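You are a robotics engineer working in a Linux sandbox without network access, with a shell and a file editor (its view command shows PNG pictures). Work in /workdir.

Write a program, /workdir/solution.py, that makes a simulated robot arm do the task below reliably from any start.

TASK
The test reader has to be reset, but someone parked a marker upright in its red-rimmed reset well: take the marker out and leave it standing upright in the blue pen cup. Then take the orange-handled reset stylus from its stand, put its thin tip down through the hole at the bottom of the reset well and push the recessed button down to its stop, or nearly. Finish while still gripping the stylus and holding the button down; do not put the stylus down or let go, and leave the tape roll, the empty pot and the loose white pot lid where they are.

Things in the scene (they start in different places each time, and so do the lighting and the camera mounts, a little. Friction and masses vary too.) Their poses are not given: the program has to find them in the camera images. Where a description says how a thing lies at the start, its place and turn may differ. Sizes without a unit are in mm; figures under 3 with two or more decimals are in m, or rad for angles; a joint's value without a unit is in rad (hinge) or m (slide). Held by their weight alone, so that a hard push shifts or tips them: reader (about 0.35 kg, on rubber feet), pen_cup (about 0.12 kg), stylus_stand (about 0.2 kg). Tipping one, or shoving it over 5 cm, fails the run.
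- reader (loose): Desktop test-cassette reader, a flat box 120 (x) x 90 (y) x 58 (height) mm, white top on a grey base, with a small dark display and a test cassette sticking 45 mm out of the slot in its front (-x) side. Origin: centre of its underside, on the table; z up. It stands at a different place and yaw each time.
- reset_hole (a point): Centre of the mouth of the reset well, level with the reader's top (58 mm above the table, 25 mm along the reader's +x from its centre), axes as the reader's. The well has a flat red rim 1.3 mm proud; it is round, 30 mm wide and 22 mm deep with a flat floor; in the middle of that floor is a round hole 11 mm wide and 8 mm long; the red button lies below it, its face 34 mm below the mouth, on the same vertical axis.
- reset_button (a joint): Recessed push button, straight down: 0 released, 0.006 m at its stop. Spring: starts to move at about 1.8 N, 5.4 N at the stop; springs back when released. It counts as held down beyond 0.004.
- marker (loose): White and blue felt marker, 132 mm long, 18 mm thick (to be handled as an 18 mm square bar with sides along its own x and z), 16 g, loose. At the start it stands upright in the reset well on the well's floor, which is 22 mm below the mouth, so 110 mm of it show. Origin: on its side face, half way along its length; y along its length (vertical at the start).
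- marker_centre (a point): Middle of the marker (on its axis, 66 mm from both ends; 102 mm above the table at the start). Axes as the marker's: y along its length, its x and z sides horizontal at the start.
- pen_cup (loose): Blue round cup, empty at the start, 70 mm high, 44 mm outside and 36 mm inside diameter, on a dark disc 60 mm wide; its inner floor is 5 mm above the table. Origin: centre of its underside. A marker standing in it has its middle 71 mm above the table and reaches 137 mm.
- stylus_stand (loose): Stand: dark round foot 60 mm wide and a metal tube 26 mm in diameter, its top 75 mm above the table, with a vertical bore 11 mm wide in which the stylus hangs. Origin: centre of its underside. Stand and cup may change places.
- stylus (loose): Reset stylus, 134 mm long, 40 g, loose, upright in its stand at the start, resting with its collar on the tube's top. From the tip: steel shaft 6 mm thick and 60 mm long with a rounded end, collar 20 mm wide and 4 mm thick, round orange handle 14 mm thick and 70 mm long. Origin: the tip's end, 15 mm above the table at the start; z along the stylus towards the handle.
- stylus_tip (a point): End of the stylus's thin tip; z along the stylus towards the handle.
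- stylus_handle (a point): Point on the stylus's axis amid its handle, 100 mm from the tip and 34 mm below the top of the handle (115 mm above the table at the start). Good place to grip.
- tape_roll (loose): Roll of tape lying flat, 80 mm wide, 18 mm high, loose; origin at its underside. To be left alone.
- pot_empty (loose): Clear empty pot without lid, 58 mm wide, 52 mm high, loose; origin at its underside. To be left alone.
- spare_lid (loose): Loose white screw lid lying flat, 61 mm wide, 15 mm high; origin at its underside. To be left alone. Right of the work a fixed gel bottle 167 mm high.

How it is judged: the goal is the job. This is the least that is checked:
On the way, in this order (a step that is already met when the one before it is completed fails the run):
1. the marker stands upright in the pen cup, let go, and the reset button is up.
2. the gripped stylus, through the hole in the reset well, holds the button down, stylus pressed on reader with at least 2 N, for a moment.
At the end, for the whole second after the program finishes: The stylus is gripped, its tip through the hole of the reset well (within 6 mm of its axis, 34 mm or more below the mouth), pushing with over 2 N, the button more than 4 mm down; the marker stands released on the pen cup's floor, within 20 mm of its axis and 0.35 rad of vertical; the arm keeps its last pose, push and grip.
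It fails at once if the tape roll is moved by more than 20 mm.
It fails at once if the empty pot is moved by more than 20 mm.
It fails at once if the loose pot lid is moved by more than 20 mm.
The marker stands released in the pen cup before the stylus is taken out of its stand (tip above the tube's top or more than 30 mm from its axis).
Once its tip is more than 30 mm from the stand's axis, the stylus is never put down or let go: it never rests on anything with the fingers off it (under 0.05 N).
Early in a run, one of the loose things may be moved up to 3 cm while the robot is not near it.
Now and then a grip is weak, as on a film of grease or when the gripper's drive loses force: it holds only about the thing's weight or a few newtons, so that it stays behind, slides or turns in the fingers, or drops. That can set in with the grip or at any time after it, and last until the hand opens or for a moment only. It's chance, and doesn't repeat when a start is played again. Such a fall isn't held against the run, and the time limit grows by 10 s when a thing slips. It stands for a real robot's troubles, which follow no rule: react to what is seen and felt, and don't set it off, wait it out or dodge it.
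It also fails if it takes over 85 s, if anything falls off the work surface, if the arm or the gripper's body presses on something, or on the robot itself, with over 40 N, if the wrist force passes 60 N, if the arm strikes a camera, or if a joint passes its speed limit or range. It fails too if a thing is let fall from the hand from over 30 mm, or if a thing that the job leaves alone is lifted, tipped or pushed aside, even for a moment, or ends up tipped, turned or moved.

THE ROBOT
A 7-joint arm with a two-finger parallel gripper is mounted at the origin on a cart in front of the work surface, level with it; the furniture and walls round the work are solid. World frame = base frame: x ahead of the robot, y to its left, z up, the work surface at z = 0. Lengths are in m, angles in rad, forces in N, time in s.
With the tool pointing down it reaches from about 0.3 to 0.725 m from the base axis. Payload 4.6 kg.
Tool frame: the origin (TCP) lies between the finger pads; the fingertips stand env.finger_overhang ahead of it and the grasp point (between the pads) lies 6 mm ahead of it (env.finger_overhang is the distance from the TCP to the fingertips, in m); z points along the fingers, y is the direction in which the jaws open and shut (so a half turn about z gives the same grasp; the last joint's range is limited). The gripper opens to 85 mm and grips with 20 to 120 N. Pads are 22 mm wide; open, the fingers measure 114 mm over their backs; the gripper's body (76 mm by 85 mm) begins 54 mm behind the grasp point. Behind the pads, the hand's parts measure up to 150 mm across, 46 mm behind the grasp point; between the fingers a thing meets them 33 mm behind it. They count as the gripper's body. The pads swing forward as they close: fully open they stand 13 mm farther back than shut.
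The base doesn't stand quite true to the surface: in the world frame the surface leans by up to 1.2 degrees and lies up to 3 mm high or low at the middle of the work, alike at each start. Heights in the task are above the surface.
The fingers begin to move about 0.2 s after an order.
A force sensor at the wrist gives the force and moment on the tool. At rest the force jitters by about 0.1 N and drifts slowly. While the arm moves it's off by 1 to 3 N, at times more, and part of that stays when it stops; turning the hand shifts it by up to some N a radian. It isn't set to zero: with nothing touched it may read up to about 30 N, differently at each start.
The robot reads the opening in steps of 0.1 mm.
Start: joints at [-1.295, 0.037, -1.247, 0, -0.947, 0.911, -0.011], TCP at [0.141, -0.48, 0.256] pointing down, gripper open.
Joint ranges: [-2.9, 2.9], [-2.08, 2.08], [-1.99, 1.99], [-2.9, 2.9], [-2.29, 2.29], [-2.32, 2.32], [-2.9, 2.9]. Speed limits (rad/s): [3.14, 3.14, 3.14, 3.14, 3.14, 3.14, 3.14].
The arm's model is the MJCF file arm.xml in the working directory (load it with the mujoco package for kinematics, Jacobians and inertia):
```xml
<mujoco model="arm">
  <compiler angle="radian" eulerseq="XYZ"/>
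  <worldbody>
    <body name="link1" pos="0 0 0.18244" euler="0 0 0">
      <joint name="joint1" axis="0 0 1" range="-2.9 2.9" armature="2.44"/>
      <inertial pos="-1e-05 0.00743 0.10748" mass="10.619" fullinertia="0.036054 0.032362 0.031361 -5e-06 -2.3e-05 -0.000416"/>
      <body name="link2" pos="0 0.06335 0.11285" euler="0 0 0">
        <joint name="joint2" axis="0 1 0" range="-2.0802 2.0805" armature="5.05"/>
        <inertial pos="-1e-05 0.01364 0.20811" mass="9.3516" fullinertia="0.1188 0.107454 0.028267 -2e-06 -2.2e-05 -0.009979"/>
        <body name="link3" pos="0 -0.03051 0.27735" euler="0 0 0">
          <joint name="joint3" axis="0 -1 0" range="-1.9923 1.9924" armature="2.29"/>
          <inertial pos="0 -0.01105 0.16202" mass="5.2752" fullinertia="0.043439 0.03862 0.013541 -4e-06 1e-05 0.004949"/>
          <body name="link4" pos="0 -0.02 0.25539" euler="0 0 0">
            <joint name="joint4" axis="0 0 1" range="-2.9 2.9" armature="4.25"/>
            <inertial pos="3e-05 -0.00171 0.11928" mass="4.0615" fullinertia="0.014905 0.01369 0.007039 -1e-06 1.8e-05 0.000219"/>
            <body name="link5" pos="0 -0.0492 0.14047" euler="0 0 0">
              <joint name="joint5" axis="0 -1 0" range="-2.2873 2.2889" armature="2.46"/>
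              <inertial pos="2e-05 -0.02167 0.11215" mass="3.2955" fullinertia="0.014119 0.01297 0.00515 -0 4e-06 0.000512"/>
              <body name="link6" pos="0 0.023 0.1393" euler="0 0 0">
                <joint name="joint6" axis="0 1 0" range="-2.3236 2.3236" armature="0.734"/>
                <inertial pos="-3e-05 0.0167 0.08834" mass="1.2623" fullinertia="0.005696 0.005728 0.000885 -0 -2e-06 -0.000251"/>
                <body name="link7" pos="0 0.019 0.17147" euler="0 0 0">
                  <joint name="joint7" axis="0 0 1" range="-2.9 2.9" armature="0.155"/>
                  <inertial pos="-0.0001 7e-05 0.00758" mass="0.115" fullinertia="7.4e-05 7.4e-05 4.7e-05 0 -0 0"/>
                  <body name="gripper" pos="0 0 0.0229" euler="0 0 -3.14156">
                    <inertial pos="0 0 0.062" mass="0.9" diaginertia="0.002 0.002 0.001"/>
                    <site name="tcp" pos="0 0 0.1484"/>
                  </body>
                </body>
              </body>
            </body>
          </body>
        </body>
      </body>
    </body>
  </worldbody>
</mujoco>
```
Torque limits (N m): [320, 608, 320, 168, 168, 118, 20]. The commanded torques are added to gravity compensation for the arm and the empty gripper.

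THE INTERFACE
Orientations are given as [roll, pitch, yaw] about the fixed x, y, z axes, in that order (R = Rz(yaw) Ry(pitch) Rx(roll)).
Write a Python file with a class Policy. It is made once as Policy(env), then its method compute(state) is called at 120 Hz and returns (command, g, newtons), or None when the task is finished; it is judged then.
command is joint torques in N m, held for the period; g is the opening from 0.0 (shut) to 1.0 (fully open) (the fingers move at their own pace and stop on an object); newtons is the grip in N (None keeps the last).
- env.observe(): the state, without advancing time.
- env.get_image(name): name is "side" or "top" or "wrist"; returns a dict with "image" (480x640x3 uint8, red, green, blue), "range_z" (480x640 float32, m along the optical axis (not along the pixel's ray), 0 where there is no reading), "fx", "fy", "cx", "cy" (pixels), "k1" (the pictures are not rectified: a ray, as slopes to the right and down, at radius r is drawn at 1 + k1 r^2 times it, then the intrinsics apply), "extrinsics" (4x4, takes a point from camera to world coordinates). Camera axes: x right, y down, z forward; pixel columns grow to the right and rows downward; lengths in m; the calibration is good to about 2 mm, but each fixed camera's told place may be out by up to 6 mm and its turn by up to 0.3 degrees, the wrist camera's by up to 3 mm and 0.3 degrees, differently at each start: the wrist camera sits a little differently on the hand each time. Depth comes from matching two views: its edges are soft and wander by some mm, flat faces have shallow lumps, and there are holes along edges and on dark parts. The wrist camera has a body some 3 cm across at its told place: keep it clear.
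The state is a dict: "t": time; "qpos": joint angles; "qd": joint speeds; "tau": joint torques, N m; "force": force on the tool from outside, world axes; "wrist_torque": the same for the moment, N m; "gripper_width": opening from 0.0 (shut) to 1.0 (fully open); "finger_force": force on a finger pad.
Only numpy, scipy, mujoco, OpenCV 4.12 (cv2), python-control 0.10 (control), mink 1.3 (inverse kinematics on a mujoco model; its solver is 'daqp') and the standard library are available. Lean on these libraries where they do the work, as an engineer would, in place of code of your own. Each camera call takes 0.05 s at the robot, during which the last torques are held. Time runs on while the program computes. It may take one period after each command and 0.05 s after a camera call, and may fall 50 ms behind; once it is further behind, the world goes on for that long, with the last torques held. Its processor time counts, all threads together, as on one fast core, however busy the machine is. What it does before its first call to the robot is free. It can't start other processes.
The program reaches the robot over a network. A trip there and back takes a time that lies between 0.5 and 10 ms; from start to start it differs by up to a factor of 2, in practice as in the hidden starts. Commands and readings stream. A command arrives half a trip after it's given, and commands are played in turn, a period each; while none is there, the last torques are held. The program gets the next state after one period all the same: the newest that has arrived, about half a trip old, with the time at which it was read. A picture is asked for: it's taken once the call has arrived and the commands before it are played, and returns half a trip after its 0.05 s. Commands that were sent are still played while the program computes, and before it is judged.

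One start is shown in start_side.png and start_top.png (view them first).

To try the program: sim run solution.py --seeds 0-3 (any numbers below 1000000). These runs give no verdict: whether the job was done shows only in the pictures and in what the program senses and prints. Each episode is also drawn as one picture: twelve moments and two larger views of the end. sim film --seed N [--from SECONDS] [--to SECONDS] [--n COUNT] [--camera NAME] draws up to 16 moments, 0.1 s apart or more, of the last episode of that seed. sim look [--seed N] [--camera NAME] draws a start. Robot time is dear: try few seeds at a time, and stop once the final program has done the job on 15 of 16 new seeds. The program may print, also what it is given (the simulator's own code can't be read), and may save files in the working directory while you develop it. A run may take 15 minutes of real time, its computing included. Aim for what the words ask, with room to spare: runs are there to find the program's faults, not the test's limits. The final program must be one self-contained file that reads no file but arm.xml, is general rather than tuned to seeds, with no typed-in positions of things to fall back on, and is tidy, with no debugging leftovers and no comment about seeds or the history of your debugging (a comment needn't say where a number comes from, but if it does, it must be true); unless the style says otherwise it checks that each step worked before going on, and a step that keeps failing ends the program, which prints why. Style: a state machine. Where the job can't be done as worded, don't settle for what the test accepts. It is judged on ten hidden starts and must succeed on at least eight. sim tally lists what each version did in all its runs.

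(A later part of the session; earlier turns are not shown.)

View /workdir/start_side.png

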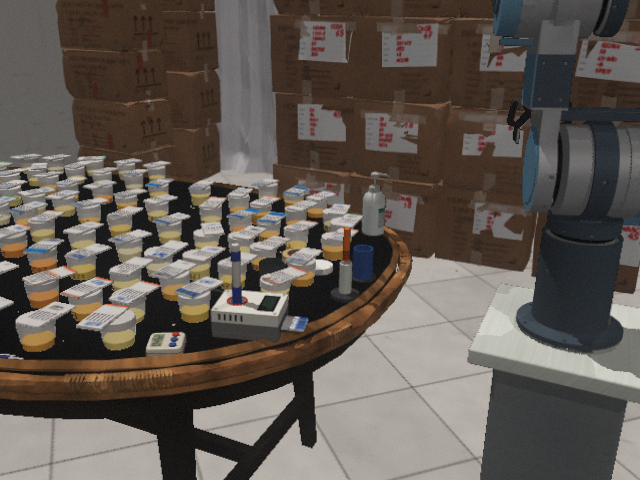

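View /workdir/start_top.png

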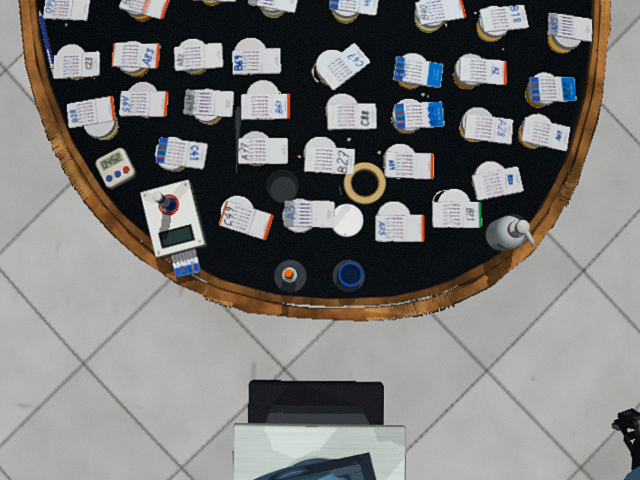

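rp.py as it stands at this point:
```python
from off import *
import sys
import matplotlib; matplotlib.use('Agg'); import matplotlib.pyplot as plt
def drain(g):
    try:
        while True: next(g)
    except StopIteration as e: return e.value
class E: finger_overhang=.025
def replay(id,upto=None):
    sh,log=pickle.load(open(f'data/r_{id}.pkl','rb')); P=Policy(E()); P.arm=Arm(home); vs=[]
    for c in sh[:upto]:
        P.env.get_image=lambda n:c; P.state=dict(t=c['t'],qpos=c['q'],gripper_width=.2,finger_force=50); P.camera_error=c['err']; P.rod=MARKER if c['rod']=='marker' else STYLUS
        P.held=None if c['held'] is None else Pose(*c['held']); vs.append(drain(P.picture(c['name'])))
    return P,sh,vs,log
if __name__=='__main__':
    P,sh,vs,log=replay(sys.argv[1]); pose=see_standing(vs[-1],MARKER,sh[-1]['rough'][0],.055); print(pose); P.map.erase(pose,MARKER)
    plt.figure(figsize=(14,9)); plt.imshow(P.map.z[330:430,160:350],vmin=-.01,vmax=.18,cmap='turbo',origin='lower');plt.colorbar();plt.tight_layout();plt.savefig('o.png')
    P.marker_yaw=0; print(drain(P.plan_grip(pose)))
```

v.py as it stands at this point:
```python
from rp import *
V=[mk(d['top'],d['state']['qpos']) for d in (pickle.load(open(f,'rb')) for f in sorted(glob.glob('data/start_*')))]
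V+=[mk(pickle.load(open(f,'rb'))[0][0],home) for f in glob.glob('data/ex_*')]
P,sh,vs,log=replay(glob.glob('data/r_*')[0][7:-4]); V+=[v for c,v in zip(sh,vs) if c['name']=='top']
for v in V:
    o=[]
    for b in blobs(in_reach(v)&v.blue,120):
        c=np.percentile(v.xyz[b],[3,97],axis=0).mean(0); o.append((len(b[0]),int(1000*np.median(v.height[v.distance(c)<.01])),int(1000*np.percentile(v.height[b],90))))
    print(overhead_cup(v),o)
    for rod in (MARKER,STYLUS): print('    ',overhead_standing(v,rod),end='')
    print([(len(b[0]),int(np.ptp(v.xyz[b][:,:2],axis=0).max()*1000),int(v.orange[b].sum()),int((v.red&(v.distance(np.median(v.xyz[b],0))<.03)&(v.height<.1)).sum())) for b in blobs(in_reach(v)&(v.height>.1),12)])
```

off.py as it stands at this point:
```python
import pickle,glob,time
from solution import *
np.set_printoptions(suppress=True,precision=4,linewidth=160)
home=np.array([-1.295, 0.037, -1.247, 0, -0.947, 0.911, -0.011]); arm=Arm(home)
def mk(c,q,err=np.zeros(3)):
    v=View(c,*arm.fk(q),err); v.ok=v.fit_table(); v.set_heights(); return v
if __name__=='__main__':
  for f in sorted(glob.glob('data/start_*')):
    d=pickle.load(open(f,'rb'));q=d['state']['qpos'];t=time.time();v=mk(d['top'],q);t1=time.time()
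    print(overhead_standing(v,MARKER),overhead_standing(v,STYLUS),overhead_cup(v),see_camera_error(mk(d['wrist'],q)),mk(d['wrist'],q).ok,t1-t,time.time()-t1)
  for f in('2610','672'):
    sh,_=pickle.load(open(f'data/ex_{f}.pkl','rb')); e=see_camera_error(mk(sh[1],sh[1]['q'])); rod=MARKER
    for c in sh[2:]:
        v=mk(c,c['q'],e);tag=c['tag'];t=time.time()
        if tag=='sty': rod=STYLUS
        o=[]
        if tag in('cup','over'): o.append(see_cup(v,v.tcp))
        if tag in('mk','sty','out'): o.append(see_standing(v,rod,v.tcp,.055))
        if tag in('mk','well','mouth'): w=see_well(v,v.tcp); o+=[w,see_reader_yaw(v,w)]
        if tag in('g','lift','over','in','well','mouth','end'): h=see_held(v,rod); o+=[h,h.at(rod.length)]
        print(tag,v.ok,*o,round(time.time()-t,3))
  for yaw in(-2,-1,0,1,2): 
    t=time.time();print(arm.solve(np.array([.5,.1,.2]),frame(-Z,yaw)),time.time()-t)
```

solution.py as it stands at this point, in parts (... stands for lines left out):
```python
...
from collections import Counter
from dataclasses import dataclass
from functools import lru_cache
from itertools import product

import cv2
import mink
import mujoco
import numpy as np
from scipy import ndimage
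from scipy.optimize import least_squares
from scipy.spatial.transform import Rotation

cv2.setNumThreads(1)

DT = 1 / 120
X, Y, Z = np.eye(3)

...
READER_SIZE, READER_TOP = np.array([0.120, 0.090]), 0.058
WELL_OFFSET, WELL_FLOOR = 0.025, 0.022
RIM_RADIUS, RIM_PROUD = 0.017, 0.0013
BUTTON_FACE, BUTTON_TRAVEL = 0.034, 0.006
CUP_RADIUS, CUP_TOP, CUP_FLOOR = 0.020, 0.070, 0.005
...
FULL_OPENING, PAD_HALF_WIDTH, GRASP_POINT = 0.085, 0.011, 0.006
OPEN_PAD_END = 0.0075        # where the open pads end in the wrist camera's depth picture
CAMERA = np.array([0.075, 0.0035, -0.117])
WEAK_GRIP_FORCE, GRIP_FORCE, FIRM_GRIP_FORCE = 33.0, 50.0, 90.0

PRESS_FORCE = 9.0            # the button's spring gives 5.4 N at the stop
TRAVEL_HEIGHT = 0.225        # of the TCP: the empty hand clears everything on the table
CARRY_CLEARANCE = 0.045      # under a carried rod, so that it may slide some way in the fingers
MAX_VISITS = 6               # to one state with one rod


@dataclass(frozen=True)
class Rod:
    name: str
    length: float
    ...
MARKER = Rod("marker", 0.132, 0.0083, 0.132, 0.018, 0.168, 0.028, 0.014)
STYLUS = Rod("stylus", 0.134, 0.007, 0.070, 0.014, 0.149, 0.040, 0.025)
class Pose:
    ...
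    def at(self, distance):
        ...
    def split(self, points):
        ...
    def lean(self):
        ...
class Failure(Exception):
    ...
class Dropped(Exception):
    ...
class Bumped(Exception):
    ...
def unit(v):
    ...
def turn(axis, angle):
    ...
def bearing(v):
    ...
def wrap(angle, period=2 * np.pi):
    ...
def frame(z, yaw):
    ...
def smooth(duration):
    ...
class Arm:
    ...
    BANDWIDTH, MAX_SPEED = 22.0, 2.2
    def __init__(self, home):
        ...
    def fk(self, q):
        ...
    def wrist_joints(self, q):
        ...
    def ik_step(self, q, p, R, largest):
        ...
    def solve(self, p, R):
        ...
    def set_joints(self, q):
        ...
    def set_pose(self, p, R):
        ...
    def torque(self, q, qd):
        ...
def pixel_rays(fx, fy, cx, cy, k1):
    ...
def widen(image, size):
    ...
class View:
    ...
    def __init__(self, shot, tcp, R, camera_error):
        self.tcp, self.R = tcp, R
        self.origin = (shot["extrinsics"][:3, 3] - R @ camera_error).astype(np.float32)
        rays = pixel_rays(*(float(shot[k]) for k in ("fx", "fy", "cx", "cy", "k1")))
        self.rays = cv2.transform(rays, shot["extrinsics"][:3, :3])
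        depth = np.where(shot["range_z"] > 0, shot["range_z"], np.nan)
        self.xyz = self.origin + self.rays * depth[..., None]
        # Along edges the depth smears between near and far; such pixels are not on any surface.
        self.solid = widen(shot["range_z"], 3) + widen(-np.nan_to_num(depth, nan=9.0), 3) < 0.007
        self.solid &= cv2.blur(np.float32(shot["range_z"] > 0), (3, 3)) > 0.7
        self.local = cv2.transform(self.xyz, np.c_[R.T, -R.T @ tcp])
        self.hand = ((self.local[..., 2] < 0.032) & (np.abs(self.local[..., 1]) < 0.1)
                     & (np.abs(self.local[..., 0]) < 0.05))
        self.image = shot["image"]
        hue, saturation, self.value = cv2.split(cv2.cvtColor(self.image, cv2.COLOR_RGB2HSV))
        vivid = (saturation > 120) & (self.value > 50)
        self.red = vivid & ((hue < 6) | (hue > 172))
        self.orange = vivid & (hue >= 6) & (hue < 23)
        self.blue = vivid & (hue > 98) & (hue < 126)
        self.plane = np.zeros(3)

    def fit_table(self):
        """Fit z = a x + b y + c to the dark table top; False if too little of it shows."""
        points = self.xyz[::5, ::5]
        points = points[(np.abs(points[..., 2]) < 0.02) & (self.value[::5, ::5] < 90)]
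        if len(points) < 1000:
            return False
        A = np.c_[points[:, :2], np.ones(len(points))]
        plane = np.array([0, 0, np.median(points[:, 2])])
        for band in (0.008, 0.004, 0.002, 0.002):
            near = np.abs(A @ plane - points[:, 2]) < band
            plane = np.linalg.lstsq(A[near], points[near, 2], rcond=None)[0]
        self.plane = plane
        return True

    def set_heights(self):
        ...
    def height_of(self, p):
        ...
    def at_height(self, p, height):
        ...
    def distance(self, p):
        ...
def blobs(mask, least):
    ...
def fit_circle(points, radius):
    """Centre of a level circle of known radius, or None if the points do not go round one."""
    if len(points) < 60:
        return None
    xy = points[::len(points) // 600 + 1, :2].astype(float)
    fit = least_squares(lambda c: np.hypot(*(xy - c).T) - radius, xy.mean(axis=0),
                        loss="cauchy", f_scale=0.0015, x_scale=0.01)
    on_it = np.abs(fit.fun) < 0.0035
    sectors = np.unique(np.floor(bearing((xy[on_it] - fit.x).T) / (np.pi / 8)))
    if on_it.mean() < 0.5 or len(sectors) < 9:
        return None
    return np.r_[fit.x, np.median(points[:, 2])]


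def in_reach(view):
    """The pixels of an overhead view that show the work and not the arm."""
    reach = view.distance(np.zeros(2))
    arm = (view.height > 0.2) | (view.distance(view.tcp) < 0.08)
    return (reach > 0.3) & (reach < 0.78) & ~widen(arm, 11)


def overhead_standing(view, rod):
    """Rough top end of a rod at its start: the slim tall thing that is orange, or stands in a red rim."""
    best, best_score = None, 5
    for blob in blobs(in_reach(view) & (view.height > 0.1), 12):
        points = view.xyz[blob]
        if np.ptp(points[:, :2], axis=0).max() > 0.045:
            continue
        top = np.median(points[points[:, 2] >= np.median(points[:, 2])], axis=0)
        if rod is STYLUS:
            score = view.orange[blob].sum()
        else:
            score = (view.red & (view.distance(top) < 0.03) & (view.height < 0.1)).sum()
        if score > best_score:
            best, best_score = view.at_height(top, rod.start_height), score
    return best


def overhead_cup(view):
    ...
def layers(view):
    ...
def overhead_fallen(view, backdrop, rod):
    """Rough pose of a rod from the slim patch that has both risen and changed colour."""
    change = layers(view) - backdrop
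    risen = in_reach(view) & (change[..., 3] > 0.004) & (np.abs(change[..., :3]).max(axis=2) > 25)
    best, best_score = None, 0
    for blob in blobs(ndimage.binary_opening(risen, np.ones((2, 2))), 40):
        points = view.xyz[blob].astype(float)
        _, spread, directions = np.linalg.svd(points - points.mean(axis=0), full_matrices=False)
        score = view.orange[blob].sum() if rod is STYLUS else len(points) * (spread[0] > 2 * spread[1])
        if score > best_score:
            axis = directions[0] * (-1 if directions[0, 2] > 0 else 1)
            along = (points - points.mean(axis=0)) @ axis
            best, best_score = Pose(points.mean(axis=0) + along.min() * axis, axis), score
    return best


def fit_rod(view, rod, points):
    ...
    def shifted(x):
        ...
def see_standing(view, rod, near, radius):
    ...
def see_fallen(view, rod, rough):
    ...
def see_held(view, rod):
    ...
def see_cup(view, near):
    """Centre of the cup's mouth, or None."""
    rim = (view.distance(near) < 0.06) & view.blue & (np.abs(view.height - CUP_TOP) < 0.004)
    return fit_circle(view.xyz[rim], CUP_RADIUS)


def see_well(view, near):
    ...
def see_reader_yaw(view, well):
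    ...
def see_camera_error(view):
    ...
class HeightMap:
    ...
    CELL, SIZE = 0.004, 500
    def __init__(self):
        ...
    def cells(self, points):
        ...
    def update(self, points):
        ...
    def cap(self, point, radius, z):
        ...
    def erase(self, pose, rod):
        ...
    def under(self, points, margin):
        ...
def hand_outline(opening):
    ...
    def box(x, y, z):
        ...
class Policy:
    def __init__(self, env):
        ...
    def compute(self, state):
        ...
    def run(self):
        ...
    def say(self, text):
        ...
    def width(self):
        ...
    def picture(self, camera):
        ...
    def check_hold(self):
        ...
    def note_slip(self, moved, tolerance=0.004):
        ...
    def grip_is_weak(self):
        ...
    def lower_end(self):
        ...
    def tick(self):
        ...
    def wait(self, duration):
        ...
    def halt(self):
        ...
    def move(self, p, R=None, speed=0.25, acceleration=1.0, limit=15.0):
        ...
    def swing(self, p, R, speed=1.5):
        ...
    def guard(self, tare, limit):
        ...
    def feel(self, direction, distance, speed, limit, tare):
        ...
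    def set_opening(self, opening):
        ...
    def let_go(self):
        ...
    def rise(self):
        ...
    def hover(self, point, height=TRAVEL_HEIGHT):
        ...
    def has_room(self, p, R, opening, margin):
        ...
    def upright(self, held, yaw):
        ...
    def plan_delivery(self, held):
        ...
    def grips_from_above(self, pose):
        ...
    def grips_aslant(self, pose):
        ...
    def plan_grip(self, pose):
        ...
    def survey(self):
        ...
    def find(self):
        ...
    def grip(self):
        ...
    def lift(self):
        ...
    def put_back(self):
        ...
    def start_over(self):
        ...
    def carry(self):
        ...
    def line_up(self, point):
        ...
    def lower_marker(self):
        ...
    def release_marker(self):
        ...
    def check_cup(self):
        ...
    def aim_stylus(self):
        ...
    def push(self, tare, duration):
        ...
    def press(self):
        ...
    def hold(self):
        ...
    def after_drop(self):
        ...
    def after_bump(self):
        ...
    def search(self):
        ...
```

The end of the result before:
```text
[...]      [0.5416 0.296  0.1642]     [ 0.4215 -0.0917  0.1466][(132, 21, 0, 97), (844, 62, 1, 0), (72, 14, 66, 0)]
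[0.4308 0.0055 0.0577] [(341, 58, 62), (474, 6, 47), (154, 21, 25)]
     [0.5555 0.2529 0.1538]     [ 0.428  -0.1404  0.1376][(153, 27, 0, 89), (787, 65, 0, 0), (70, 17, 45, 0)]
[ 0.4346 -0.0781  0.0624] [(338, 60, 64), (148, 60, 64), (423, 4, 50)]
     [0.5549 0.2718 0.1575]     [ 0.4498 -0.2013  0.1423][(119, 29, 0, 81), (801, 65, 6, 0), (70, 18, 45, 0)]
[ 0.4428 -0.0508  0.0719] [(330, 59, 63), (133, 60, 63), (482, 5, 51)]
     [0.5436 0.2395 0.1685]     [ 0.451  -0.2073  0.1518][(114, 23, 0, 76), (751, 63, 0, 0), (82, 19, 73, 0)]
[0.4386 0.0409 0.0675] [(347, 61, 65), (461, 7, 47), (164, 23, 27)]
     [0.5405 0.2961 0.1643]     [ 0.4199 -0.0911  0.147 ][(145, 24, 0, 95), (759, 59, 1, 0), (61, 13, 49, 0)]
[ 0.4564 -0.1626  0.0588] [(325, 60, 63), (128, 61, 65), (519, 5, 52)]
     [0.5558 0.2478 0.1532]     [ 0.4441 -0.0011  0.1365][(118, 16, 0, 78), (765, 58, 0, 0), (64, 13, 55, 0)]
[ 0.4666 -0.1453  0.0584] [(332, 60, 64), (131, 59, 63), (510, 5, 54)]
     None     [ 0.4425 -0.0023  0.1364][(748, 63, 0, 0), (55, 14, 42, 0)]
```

```bash
cd /workdir; sim run solution.py --seeds 206 | grep -v drawn; sim run solution.py --seeds 300-307 | grep -v drawn
```

```text
seed 206: ran (34.76 s, 0.11 s of it while the program computed)
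  peaks (forces smoothed over 0.04 s; joint_speed as a share of its limit): {'wrist_N': 12.58, 'joint_speed': 0.48}
  printed:
     14.6 s  the marker stands in the cup, leaning 0.01 rad
     18.7 s  the stylus has slid 25 mm in the fingers
     33.1 s  the tip is 40.6 mm below the mouth
     33.5 s  pushing with 10.1 N
     33.5 s  done: the button is held down
1 run
seed 300: ran (29.61 s)
  peaks (forces smoothed over 0.04 s; joint_speed as a share of its limit): {'wrist_N': 12.58, 'joint_speed': 0.5}
  printed:
     14.2 s  the marker stands in the cup, leaning 0.02 rad
     27.9 s  the tip is 40.4 mm below the mouth
     28.3 s  pushing with 9.8 N
     28.3 s  done: the button is held down
seed 301: ran (20.36 s)
  peaks (forces smoothed over 0.04 s; joint_speed as a share of its limit): {'wrist_N': 1.85, 'joint_speed': 0.48}
  printed:
     19.1 s  giving up: 'find' keeps failing with the marker
seed 302: ran (29.04 s)
  peaks (forces smoothed over 0.04 s; joint_speed as a share of its limit): {'wrist_N': 12.74, 'joint_speed': 0.48}
  printed:
     13.8 s  the marker stands in the cup, leaning 0.01 rad
     27.3 s  the tip is 40.3 mm below the mouth
     27.7 s  pushing with 10.1 N
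     27.7 s  done: the button is held down
seed 303: ran (31.1 s, 0.05 s of it while the program computed)
  peaks (forces smoothed over 0.04 s; joint_speed as a share of its limit): {'wrist_N': 12.35, 'joint_speed': 0.49}
  printed:
     14.3 s  the marker stands in the cup, leaning 0.02 rad
     29.4 s  the tip is 40.9 mm below the mouth
     29.8 s  pushing with 11.0 N
     29.8 s  done: the button is held down
seed 304: ran (29.91 s)
  peaks (forces smoothed over 0.04 s; joint_speed as a share of its limit): {'wrist_N': 13.18, 'joint_speed': 0.48}
  printed:
     15.0 s  the marker stands in the cup, leaning 0.01 rad
     28.2 s  the tip is 40.5 mm below the mouth
     28.6 s  pushing with 10.2 N
     28.6 s  done: the button is held down
seed 305: ran (29.76 s)
  peaks (forces smoothed over 0.04 s; joint_speed as a share of its limit): {'wrist_N': 13.01, 'joint_speed': 0.48}
  printed:
     14.9 s  the marker stands in the cup, leaning 0.02 rad
     28.1 s  the tip is 40.2 mm below the mouth
     28.5 s  pushing with 10.2 N
     28.5 s  done: the button is held down
seed 306: ran (34.05 s)
  peaks (forces smoothed over 0.04 s; joint_speed as a share of its limit): {'wrist_N': 11.7, 'joint_speed': 0.48}
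  printed:
      5.6 s  the marker has slid 14 mm in the fingers
     19.4 s  the marker stands in the cup, leaning 0.03 rad
     32.4 s  the tip is 40.8 mm below the mouth
     32.8 s  pushing with 11.0 N
     32.8 s  done: the button is held down
seed 307: ran (31.29 s, 0.07 s of it while the program computed)
  peaks (forces smoothed over 0.04 s; joint_speed as a share of its limit): {'wrist_N': 12.77, 'joint_speed': 0.48}
  printed:
     16.3 s  the marker stands in the cup, leaning 0.01 rad
     29.6 s  the tip is 40.6 mm below the mouth
     30.0 s  pushing with 10.2 N
     30.0 s  done: the button is held down
8 run
```

```bash
cd /workdir; mkdir -p data/old; mv data/r_* data/old; cat solution.py dbg_tail.py | sed 's/^MAX_VISITS = 6/MAX_VISITS = 2/' > dbg.py; sim run dbg.py --seeds 301; cat > v.py <<'E'
from rp import *
P,sh,vs,log=replay(glob.glob('data/r_*')[0][7:-4]); ims=[]
for c,v in zip(sh[2:],vs[2:]):
    if c['name']=='wrist':
        f=see_standing(v,MARKER,c['rough'][0],.055); level=(v.distance(f.top)<.055)&(abs(v.height-READER_TOP)<.005); print(f,v.plane,level.sum(),(level&v.red).sum(),see_well(v,f.top))
        im=c['image'].copy(); im2=im.copy(); im2[level]=(0,200,0); im2[v.red]=(255,255,0); im2[v.red&level]=(255,0,255); ims.append(np.hstack([im[140:320,220:420],im2[140:320,220:420]]))
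cv2.imwrite('o.png',cv2.resize(np.vstack(ims[:2])[...,::-1],None,fx=3,fy=3,interpolation=0))
E
python v.py
```

View /workdir/o.png

```text
seed 301: ran (8.64 s)
  peaks (forces smoothed over 0.04 s; joint_speed as a share of its limit): {'wrist_N': 1.84, 'joint_speed': 0.48}
  printed:
    id 266_1605
      7.3 s  giving up: 'find' keeps failing with the marker
    survey@0.0 find@0.4 search@2.7 find@4.4 search@5.7
seed 301 drawn, picture: /workdir/pics/film_79_301.png
1 run
Pose(top=array([0.5438, 0.2559, 0.164 ]), axis=array([ 0.0032, -0.0031, -1.    ])) [ 0.0018 -0.0076 -0.0043] 9939 1 None
Pose(top=array([0.5439, 0.2557, 0.1639]), axis=array([ 0.0041, -0.0032, -1.    ])) [ 0.0023 -0.0077 -0.0046] 9915 1 None
```

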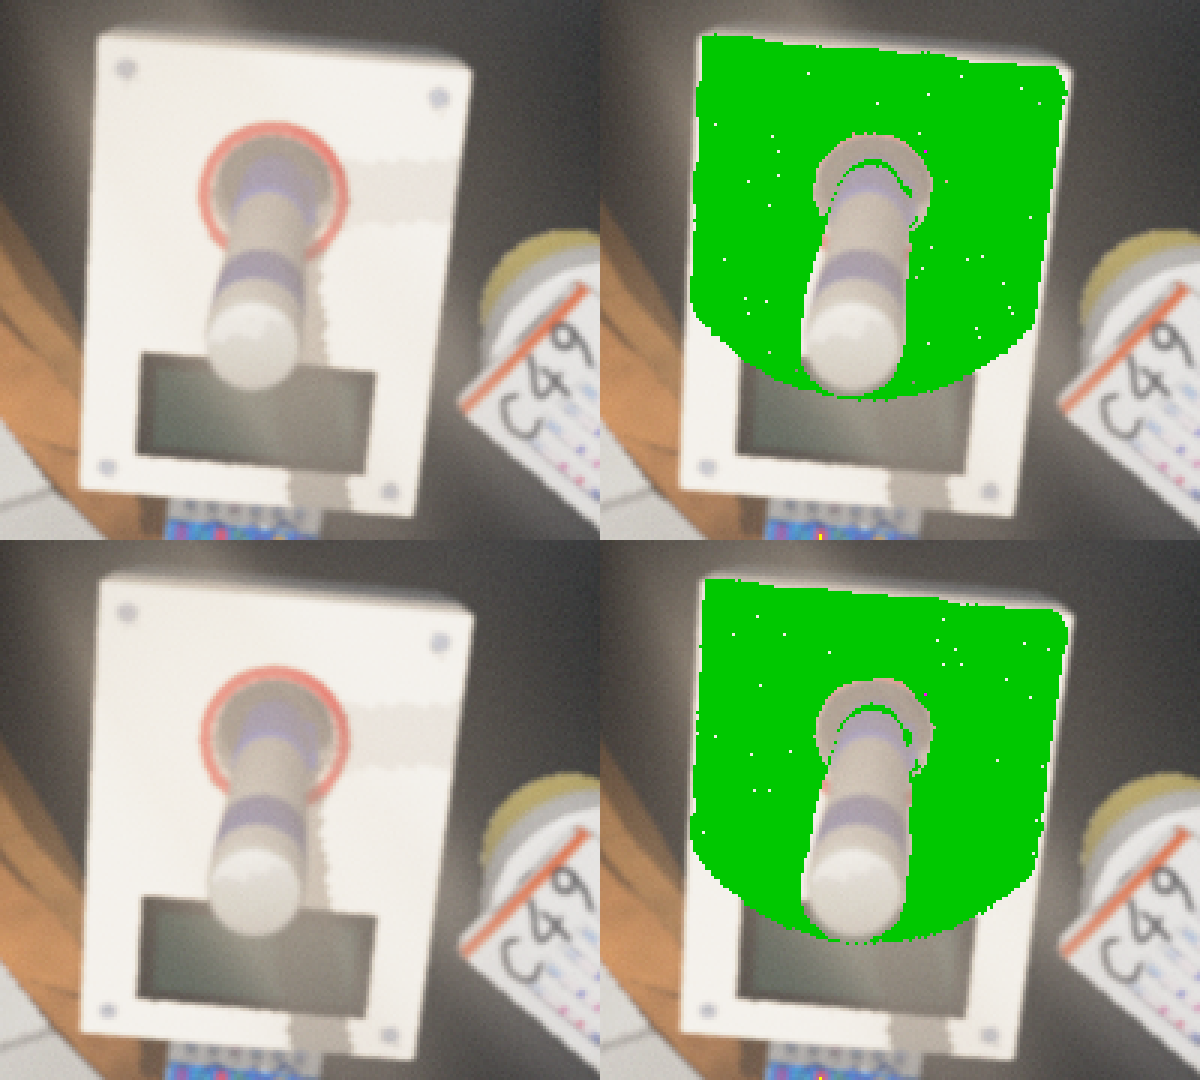

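```bash
cd /workdir; cat > v.py <<'E'
from rp import *
P,sh,vs,log=replay(glob.glob('data/r_*')[0][7:-4])
cv2.imwrite('o.png',np.vstack([np.hstack([c['image'] for c in sh[i:i+2]]) for i in(0,2)])[...,::-1])
im=sh[2]['image']; print(im[182,311],im[205,287],im[230,305],im[215,310],im[255,303],im[160,330])
E
python v.py
```

View /workdir/o.png

```text
[232 154 139] [232 158 142] [170 160 173] [202 190 176] [221 216 208] [242 239 232]
```

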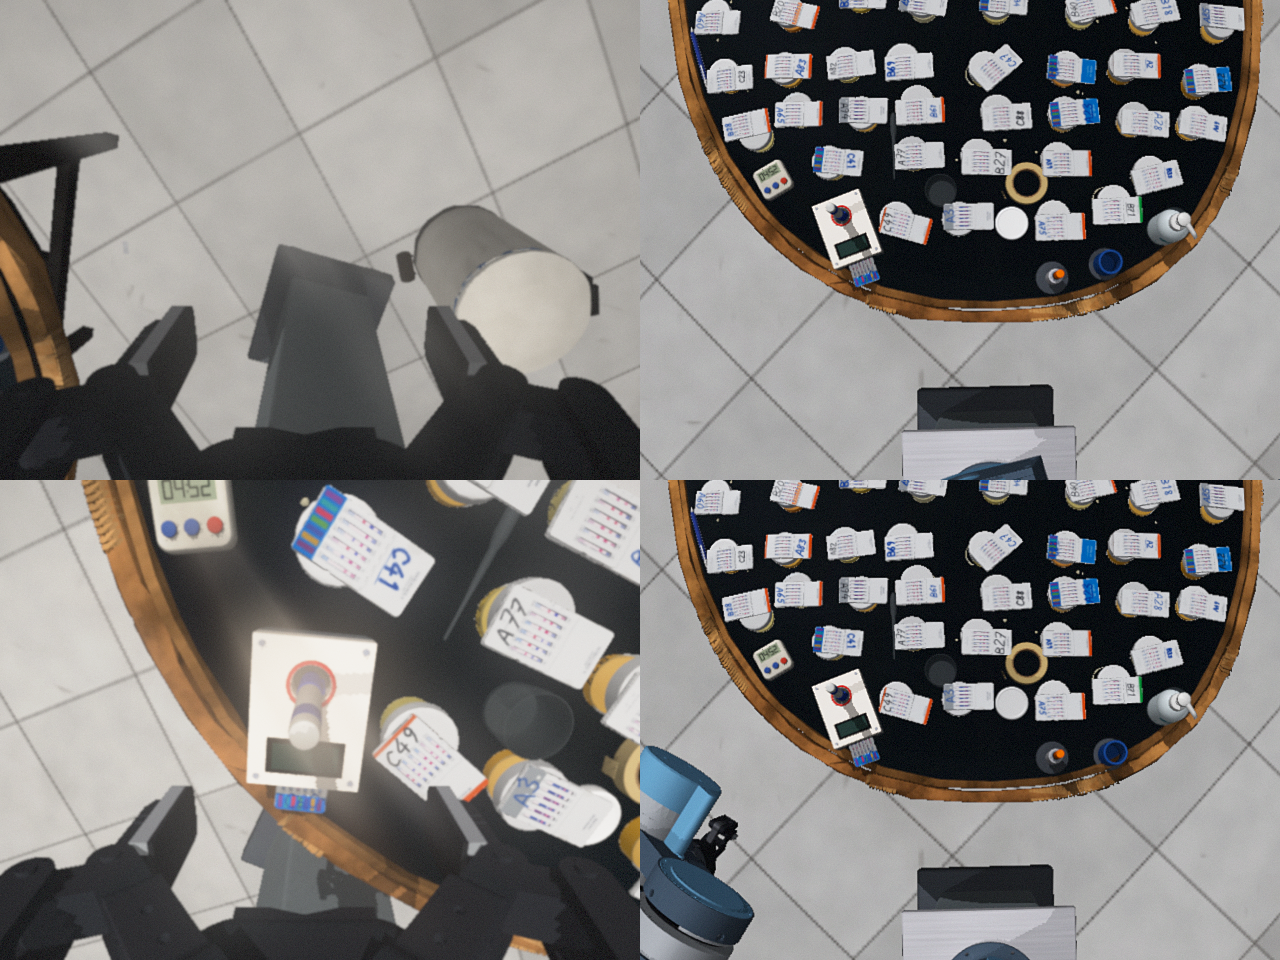

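```bash
cd /workdir; python - <<'E'
s=open('solution.py').read()
def rep(a,b):
    global s
    assert s.count(a)==1,a
    s=s.replace(a,b)
a=s.index("        vivid = (saturation"); b=s.index("        self.plane = np.zeros(3)\n\n    def fit_table")
s=s[:a]+'''        # Glare whitens the colours; chroma suffers less from that than saturation does.
        chroma = cv2.multiply(saturation, self.value, scale=1 / 255)
        self.red = (chroma > 30) & ((hue < 8) | (hue > 170))
        self.orange = (hue >= 6) & (hue < 23) & ((chroma > 50) | ((chroma > 25) & (saturation > 120)))
        self.blue = (chroma > 28) & (hue > 98) & (hue < 130)
'''+s[b:]
rep('''        points = self.xyz[::5, ::5]
        points = points[(np.abs(points[..., 2]) < 0.02) & (self.value[::5, ::5] < 90)]
        if len(points) < 1000:
            return False
''','''        low = np.abs(self.xyz[::5, ::5, 2]) < 0.02
        if low.sum() < 1500:
            return False
        points, values = self.xyz[::5, ::5][low], self.value[::5, ::5][low]
        points = points[values <= max(90, np.median(values))]
''')
a=s.index('''    """Centre of a level circle'''); b=s.index("def in_reach")
s=s[:a]+'''    """Centre of a level ring of known radius among the points, or None."""
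    if len(points) < 60:
        return None
    points = points[::len(points) // 400 + 1].astype(float)
    xy = points[:, :2]
    angles = np.linspace(0, 2 * np.pi, 24, endpoint=False)
    guesses = (xy[::8, None] + radius * np.c_[np.cos(angles), np.sin(angles)]).reshape(-1, 2)
    distances = cdist(guesses, xy)
    votes = np.sum(np.abs(distances - radius) < 0.003, axis=1) - np.sum(distances < 0.6 * radius, axis=1)
    near = np.abs(distances[votes.argmax()] - radius) < 0.006
    fit = least_squares(lambda c: np.hypot(*(xy[near] - c).T) - radius, guesses[votes.argmax()],
                        loss="cauchy", f_scale=0.0015, x_scale=0.01)
    ring = points[near][np.abs(fit.fun) < 0.0035]
    sectors = np.unique(np.floor(bearing((ring[:, :2] - fit.x).T) / (np.pi / 8)))
    if len(ring) < 0.3 * len(points) or len(sectors) < 9:
        return None
    return np.r_[fit.x, np.median(ring[:, 2])]


'''+s[b:]
rep("from scipy.spatial.transform","from scipy.spatial.distance import cdist\nfrom scipy.spatial.transform")
rep("the slim tall thing that is orange, or stands in a red rim.","the slim tall thing that is orange, or stands in the reader.")
rep("best, best_score = None, 5\n","best, best_score = None, 0.25\n")
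rep('''            score = view.orange[blob].sum()
        else:
            score = (view.red & (view.distance(top) < 0.03) & (view.height < 0.1)).sum()
''','''            score = view.orange[blob].mean()
        else:
            around = view.height[np.abs(view.distance(top) - 0.028) < 0.006]
            score = np.sum(np.abs(around - READER_TOP) < 0.008) / max(len(around), 1) - 0.25
''')
rep("& view.blue & (np.abs(view.height - CUP_TOP) < 0.004)","& (np.abs(view.height - CUP_TOP) < 0.004) & ~view.hand")
open('solution.py','w').write(s)
E
cat > v.py <<'E'
from rp import *
def haze(c,a):
    c=dict(c); c['image']=(255-(255-c['image'].astype(float))*(1-a*np.array([1,.94,.86]))).astype('u1'); return c
T=[(d['top'],home) for d in (pickle.load(open(f,'rb')) for f in sorted(glob.glob('data/start_*')))]
R=[pickle.load(open(f,'rb'))[0] for f in glob.glob('data/r_*')+glob.glob('data/old/r_*')]
T+=[(r[1],home) for r in R]
for c,q in T:
    for a in(0,.25,.45):
        v=mk(haze(c,a),q); print(a,overhead_cup(v),overhead_standing(v,MARKER),overhead_standing(v,STYLUS),v.plane)
for r in R:
    c=r[2]
    for a in(0,.3):
        v=mk(haze(c,a),c['q'],c['err']); f=see_standing(v,MARKER,c['rough'][0],.055); t=time.time(); print(a,f and f.top,see_well(v,v.tcp),time.time()-t)
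for f in('2610','672'):
    sh,_=pickle.load(open(f'data/ex_{f}.pkl','rb')); e=see_camera_error(mk(sh[1],sh[1]['q'])); rod=MARKER
    for c in sh[2:]:
        tag=c['tag']; o=[]
        if tag=='sty': rod=STYLUS
        for a in(0,.6):
            v=mk(haze(c,a),c['q'],e)
            if tag in('cup','over'): o.append(see_cup(v,v.tcp+[.025,.01,0]))
            if tag in('mk','sty','out'): p=see_standing(v,rod,v.tcp,.055); o.append(p and p.top)
            if tag in('mk','well','mouth'): o.append(see_well(v,v.tcp+[0,-.02,0]))
            if tag=='sty': o.append(see_cup(v,v.tcp))
        if o: print(tag,*o)
E
python v.py
```

```text
0 [ 0.4431 -0.0511  0.072 ] [0.5418 0.2388 0.1687] [ 0.4493 -0.2084  0.1518] [ 0.002  -0.0051  0.0008]
0.25 [ 0.4431 -0.0511  0.0718] [0.5418 0.2388 0.1685] [ 0.4492 -0.2084  0.1517] [ 0.0024 -0.0054  0.0004]
0.45 [ 0.4423 -0.0517  0.072 ] [0.5418 0.2388 0.1688] [ 0.4492 -0.2084  0.1518] [ 0.0021 -0.0049  0.0008]
0 [ 0.463  -0.2561  0.0702] [0.5397 0.2602 0.1626] [0.4328 0.0715 0.1457] [-0.0009 -0.0106 -0.0021]
0.25 [ 0.4643 -0.2588  0.0704] [0.5397 0.2602 0.1622] [0.4328 0.0715 0.1456] [-0.0013 -0.0117 -0.002 ]
0.45 [ 0.4656 -0.2595  0.0706] [0.5397 0.2602 0.1625] [0.4328 0.0715 0.1458] [-0.0018 -0.0115 -0.0016]
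0 [0.438  0.0421 0.0671] [0.5416 0.296  0.1642] [ 0.4215 -0.0917  0.1466] [-0.0003 -0.0035 -0.0026]
0.25 [0.4386 0.0416 0.067 ] [0.5416 0.296  0.1641] [ 0.4215 -0.0917  0.1464] [-0.0001 -0.0034 -0.0029]
0.45 [0.4379 0.0414 0.067 ] [0.5416 0.296  0.1641] [ 0.4215 -0.0917  0.1465] [-0.0003 -0.0035 -0.0027]
0 [0.4311 0.0063 0.0577] [0.5555 0.2529 0.1539] [ 0.428  -0.1404  0.1376] [-0.002  -0.0064 -0.0114]
0.25 [0.4317 0.0057 0.0576] [0.5555 0.2528 0.1538] [ 0.428  -0.1404  0.1375] [-0.0019 -0.0064 -0.0116]
0.45 [0.4311 0.0056 0.0576] [0.5555 0.2528 0.1538] [ 0.428  -0.1404  0.1376] [-0.002  -0.0064 -0.0115]
0 [ 0.4347 -0.078   0.0624] [0.5549 0.2718 0.1575] [ 0.4498 -0.2013  0.1423] [-0.0025 -0.0074 -0.0071]
0.25 [ 0.4346 -0.0781  0.0622] [0.5549 0.2718 0.1573] [ 0.4498 -0.2013  0.1421] [-0.0021 -0.0075 -0.0075]
0.45 [ 0.4343 -0.0782  0.0626] [0.5549 0.2718 0.1575] [ 0.4498 -0.2013  0.1425] [-0.0031 -0.0077 -0.0067]
0 [ 0.4457 -0.2306  0.0737] [0.536  0.247  0.1669] [ 0.4209 -0.1275  0.1517] [-0.0007 -0.0099  0.0017]
0.25 [ 0.4465 -0.2307  0.0736] [0.536  0.247  0.1666] [ 0.4209 -0.1275  0.1516] [-0.0007 -0.0104  0.0016]
0.45 [ 0.4462 -0.2331  0.0739] [0.536  0.247  0.1667] [ 0.4209 -0.1275  0.1518] [-0.0008 -0.0107  0.0017]
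0 [ 0.4564 -0.1628  0.0588] [0.5558 0.2478 0.1532] [ 0.4441 -0.0011  0.1365] [-0.0019 -0.0084 -0.0117]
0.25 [ 0.4566 -0.1645  0.0586] [0.5558 0.2478 0.1529] [ 0.4443 -0.001   0.1362] [-0.0015 -0.0085 -0.0121]
0.45 [ 0.4563 -0.1643  0.0586] [0.5558 0.2478 0.153 ] [ 0.4443 -0.001   0.1363] [-0.0016 -0.0084 -0.012 ]
0 [0.5438 0.2559 0.164 ] [0.5436 0.2543 0.054 ] 0.007615327835083008
0.3 [0.5438 0.2559 0.164 ] [0.5436 0.2542 0.054 ] 0.008055925369262695
0 [0.5591 0.253  0.1638] [0.5587 0.2515 0.0537] 0.007703065872192383
0.3 [0.5591 0.253  0.1638] [0.5588 0.2514 0.0537] 0.008119821548461914
cup [0.466  0.0244 0.0665] [0.466  0.0245 0.0664]
mk [0.5471 0.2936 0.1634] [0.547  0.2921 0.0537] [0.5471 0.2936 0.1634] [0.5466 0.2921 0.0537]
over [0.4661 0.0241 0.0666] [0.4661 0.0241 0.0666]
out [0.4656 0.0275 0.1344] [0.4656 0.0275 0.1344]
sty [ 0.4263 -0.0993  0.1472] None [ 0.4263 -0.0993  0.1472] None
well [0.5467 0.2921 0.0536] [0.5466 0.292  0.0536]
mouth [0.5468 0.2921 0.0535] [0.5467 0.2919 0.0535]
cup [ 0.4533 -0.0422  0.066 ] [ 0.4532 -0.0422  0.066 ]
mk [0.5404 0.2437 0.1632] [0.5402 0.242  0.053 ] [0.5404 0.2437 0.1632] [0.5399 0.2419 0.053 ]
over [ 0.4529 -0.0418  0.0661] [ 0.4529 -0.0418  0.0661]
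out [ 0.453  -0.0406  0.1343] [ 0.453  -0.0406  0.1343]
sty [ 0.4475 -0.2126  0.1476] None [ 0.4475 -0.2126  0.1476] None
well [0.54   0.2419 0.0531] [0.5399 0.2419 0.0531]
mouth [0.54   0.242  0.0531] [0.5399 0.242  0.0531]
```

```bash
cd /workdir; md5sum solution.py; for s in 301 206 400-407; do sim run solution.py --seeds $s | grep -v drawn; done
```

```text
3f59ae8384a190e44880647d3d04a684  solution.py
seed 301: ran (31.18 s, 0.07 s of it while the program computed)
  peaks (forces smoothed over 0.04 s; joint_speed as a share of its limit): {'wrist_N': 11.91, 'joint_speed': 0.48}
  printed:
     16.2 s  the marker stands in the cup, leaning 0.01 rad
     29.5 s  the tip is 40.2 mm below the mouth
     29.9 s  pushing with 10.2 N
     29.9 s  done: the button is held down
1 run
seed 206: ran (29.41 s)
  peaks (forces smoothed over 0.04 s; joint_speed as a share of its limit): {'wrist_N': 12.7, 'joint_speed': 0.48}
  printed:
     14.8 s  the marker stands in the cup, leaning 0.00 rad
     27.7 s  the tip is 40.4 mm below the mouth
     28.1 s  pushing with 10.2 N
     28.1 s  done: the button is held down
1 run
seed 400: ran (31.3 s, 0.07 s of it while the program computed)
  peaks (forces smoothed over 0.04 s; joint_speed as a share of its limit): {'wrist_N': 12.83, 'joint_speed': 0.48}
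  printed:
     16.5 s  the marker stands in the cup, leaning 0.02 rad
     29.6 s  the tip is 40.3 mm below the mouth
     30.0 s  pushing with 10.2 N
     30.0 s  done: the button is held down
seed 401: ran (29.68 s, 0.06 s of it while the program computed)
  peaks (forces smoothed over 0.04 s; joint_speed as a share of its limit): {'wrist_N': 12.95, 'joint_speed': 0.48}
  printed:
     13.6 s  the marker stands in the cup, leaning 0.01 rad
     28.0 s  the tip is 40.8 mm below the mouth
     28.4 s  pushing with 10.2 N
     28.4 s  done: the button is held down
seed 402: ran (31.07 s)
  peaks (forces smoothed over 0.04 s; joint_speed as a share of its limit): {'wrist_N': 12.45, 'joint_speed': 0.48}
  printed:
     14.1 s  the marker stands in the cup, leaning 0.01 rad
     29.4 s  the tip is 40.0 mm below the mouth
     29.8 s  pushing with 10.1 N
     29.8 s  done: the button is held down
seed 403: ran (29.77 s)
  peaks (forces smoothed over 0.04 s; joint_speed as a share of its limit): {'wrist_N': 12.52, 'joint_speed': 0.48}
  printed:
     14.0 s  the marker stands in the cup, leaning 0.03 rad
     28.1 s  the tip is 41.0 mm below the mouth
     28.5 s  pushing with 10.7 N
     28.5 s  done: the button is held down
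seed 404: ran (28.83 s)
  peaks (forces smoothed over 0.04 s; joint_speed as a share of its limit): {'wrist_N': 12.08, 'joint_speed': 0.48}
  printed:
     13.7 s  the marker stands in the cup, leaning 0.01 rad
     27.1 s  the tip is 40.3 mm below the mouth
     27.5 s  pushing with 10.1 N
     27.5 s  done: the button is held down
seed 405: ran (30.88 s)
  peaks (forces smoothed over 0.04 s; joint_speed as a share of its limit): {'wrist_N': 12.79, 'joint_speed': 0.48}
  printed:
     16.1 s  the marker stands in the cup, leaning 0.02 rad
     29.2 s  the tip is 40.2 mm below the mouth
     29.6 s  pushing with 9.9 N
     29.6 s  done: the button is held down
seed 406: ran (30.98 s)
  peaks (forces smoothed over 0.04 s; joint_speed as a share of its limit): {'wrist_N': 12.9, 'joint_speed': 0.48}
  printed:
     16.2 s  the marker stands in the cup, leaning 0.01 rad
     29.3 s  the tip is 40.5 mm below the mouth
     29.7 s  pushing with 10.2 N
     29.7 s  done: the button is held down
seed 407: ran (30.17 s)
  peaks (forces smoothed over 0.04 s; joint_speed as a share of its limit): {'wrist_N': 12.87, 'joint_speed': 0.48}
  printed:
     13.9 s  the marker stands in the cup, leaning 0.02 rad
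     28.5 s  the tip is 40.5 mm below the mouth
     28.9 s  pushing with 10.1 N
     28.9 s  done: the button is held down
8 run
```

```bash
cd /workdir; sim run solution.py --seeds 408-415 | grep -v drawn; python - <<'E'
import cv2,glob,numpy as np
t=[]
for s in range(400,416):
    im=cv2.imread(glob.glob(f'pics/film_*_{s}.png')[0])
    a=np.hstack([im[850:1030,230:370],im[820:1000,760:1140]]); cv2.putText(a,str(s),(2,16),0,.6,(0,255,255),2); t.append(a)
cv2.imwrite('end0.png',np.vstack([np.hstack(t[i:i+4]) for i in range(0,16,4)]))
E
sim tally solution.py | tail -12
```

View /workdir/end0.png

```text
seed 408: ran (29.22 s)
  peaks (forces smoothed over 0.04 s; joint_speed as a share of its limit): {'wrist_N': 12.57, 'joint_speed': 0.51}
  printed:
     14.7 s  the marker stands in the cup, leaning 0.00 rad
     27.5 s  the tip is 40.4 mm below the mouth
     27.9 s  pushing with 10.1 N
     27.9 s  done: the button is held down
seed 409: ran (28.99 s)
  peaks (forces smoothed over 0.04 s; joint_speed as a share of its limit): {'wrist_N': 12.91, 'joint_speed': 0.48}
  printed:
     14.3 s  the marker stands in the cup, leaning 0.00 rad
     27.3 s  the tip is 40.4 mm below the mouth
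     27.7 s  pushing with 10.8 N
     27.7 s  done: the button is held down
seed 410: ran (29.45 s)
  peaks (forces smoothed over 0.04 s; joint_speed as a share of its limit): {'wrist_N': 12.71, 'joint_speed': 0.48}
  printed:
     14.0 s  the marker stands in the cup, leaning 0.01 rad
     27.8 s  the tip is 40.5 mm below the mouth
     28.1 s  pushing with 9.9 N
     28.1 s  done: the button is held down
seed 411: ran (29.95 s)
  peaks (forces smoothed over 0.04 s; joint_speed as a share of its limit): {'wrist_N': 10.72, 'joint_speed': 0.48}
  printed:
     13.7 s  the marker stands in the cup, leaning 0.02 rad
     28.2 s  the tip is 40.1 mm below the mouth
     28.6 s  pushing with 10.6 N
     28.6 s  done: the button is held down
seed 412: ran (35.98 s)
  peaks (forces smoothed over 0.04 s; joint_speed as a share of its limit): {'wrist_N': 12.14, 'joint_speed': 0.51}
  printed:
     14.2 s  the marker stands in the cup, leaning 0.02 rad
     18.3 s  the stylus has slid 25 mm in the fingers
     34.3 s  the tip is 40.6 mm below the mouth
     34.7 s  pushing with 10.0 N
     34.7 s  done: the button is held down
seed 413: ran (29.44 s)
  peaks (forces smoothed over 0.04 s; joint_speed as a share of its limit): {'wrist_N': 12.14, 'joint_speed': 0.51}
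  printed:
     14.9 s  the marker stands in the cup, leaning 0.01 rad
     27.7 s  the tip is 40.6 mm below the mouth
     28.1 s  pushing with 10.8 N
     28.1 s  done: the button is held down
seed 414: ran (29.79 s)
  peaks (forces smoothed over 0.04 s; joint_speed as a share of its limit): {'wrist_N': 12.43, 'joint_speed': 0.48}
  printed:
     13.9 s  the marker stands in the cup, leaning 0.01 rad
     28.1 s  the tip is 40.4 mm below the mouth
     28.5 s  pushing with 10.0 N
     28.5 s  done: the button is held down
seed 415: ran (36.6 s)
  peaks (forces smoothed over 0.04 s; joint_speed as a share of its limit): {'wrist_N': 13.13, 'joint_speed': 0.48}
  printed:
      5.9 s  the pads press with only 32 N
     21.8 s  the marker stands in the cup, leaning 0.01 rad
     34.9 s  the tip is 40.7 mm below the mouth
     35.3 s  pushing with 10.2 N
     35.3 s  done: the button is held down
8 run
version 8, inj.py: 3 runs, on seeds 4-6; peak wrist force 16 N, highest fall 67 mm, largest shift of a thing to be left alone 0 mm
version 9, inj.py: 3 runs, on seeds 7-9; peak wrist force 13 N, highest fall 174 mm, largest shift of a thing to be left alone 0 mm
version 10, inj.py: 2 runs, on seeds 12-13; peak wrist force 13 N, highest fall 0 mm, largest shift of a thing to be left alone 0 mm
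version 11, inj.py: 1 runs, on seeds 14; peak wrist force 12 N, highest fall 12 mm, largest shift of a thing to be left alone 0 mm
version 12, inj.py: 2 runs, on seeds 15-16; peak wrist force 13 N, highest fall 20 mm, largest shift of a thing to be left alone 0 mm
version 13, solution.py: 16 runs, on seeds 100-115; peak wrist force 13 N, highest fall 0 mm, largest shift of a thing to be left alone 0 mm
version 14, dbg.py: 1 runs, on seeds 109; peak wrist force 1 N, highest fall 0 mm, largest shift of a thing to be left alone 0 mm
version 15, solution.py: 9 runs, on seeds 109,200-207; peak wrist force 13 N, highest fall 0 mm, largest shift of a thing to be left alone 0 mm
version 16, dbg.py: 1 runs, on seeds 206; peak wrist force 3 N, highest fall 0 mm, largest shift of a thing to be left alone 0 mm
version 17, solution.py: 9 runs, on seeds 206,300-307; peak wrist force 13 N, highest fall 0 mm, largest shift of a thing to be left alone 0 mm
version 18, dbg.py: 1 runs, on seeds 301; peak wrist force 2 N, highest fall 0 mm, largest shift of a thing to be left alone 0 mm
version 19, solution.py as it stands: 18 runs, on seeds 206,301,400-415; peak wrist force 13 N, highest fall 0 mm, largest shift of a thing to be left alone 0 mm
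```

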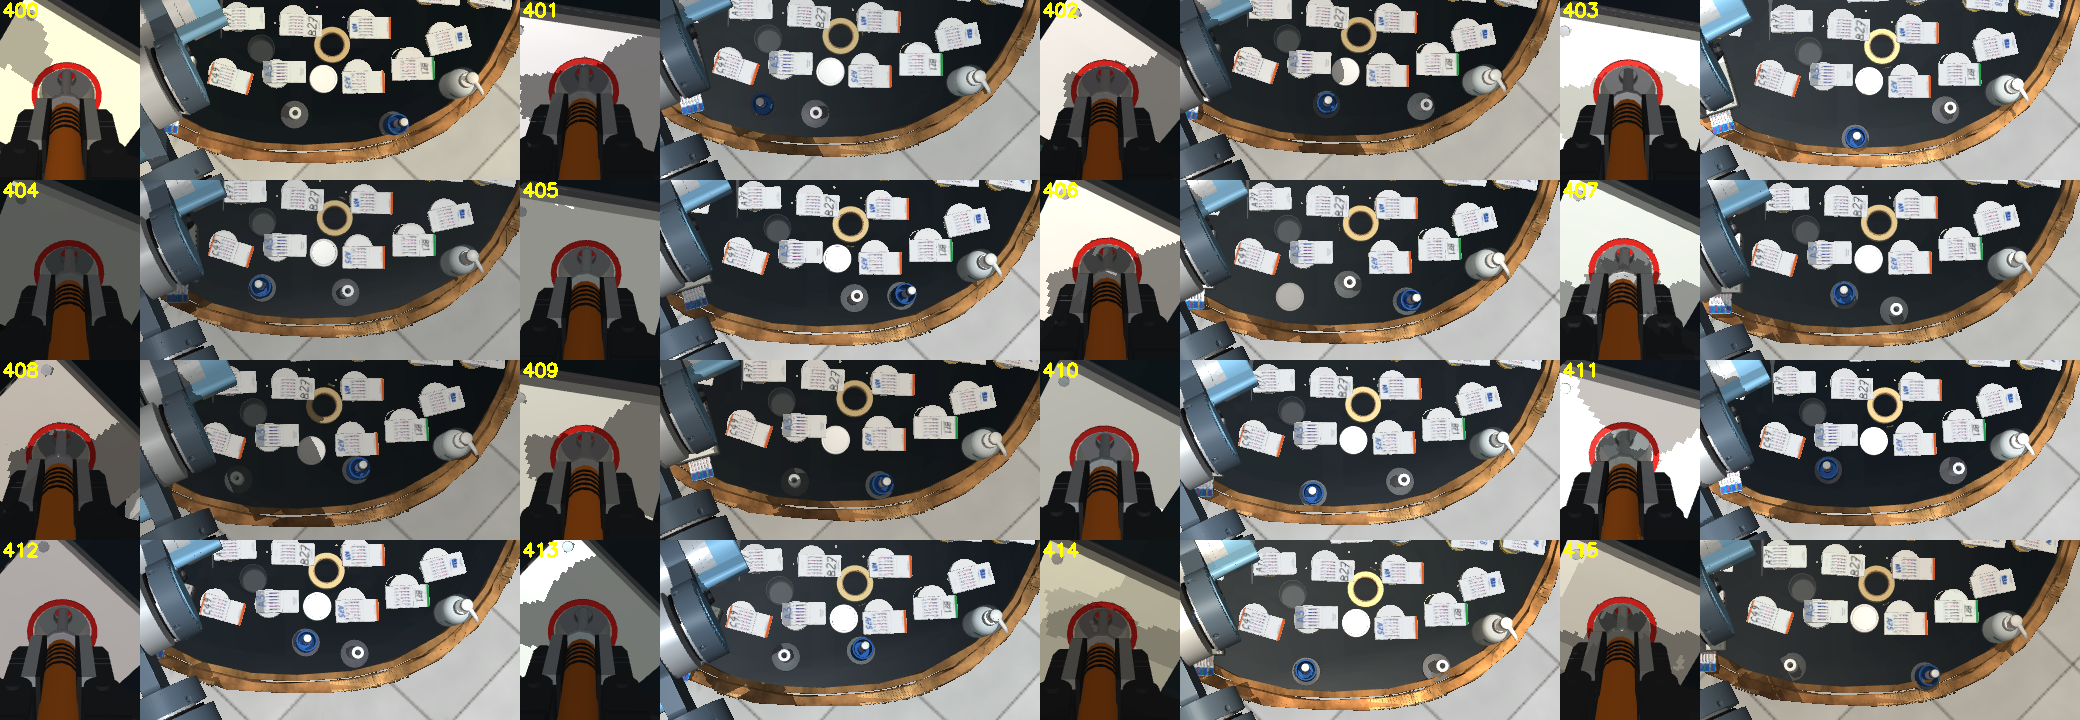

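```bash
cd /workdir; rm -rf data __pycache__ core.py dbg*.py ex*.py grab.py inj*.py off.py rp.py v.py f.txt o.png o2.png end?.png; md5sum solution.py; grep -n -i "seed\|debug\|pickle" solution.py; ls
```

```text
3f59ae8384a190e44880647d3d04a684  solution.py
arm.xml
pics
solution.py
start_side.png
start_top.png
```

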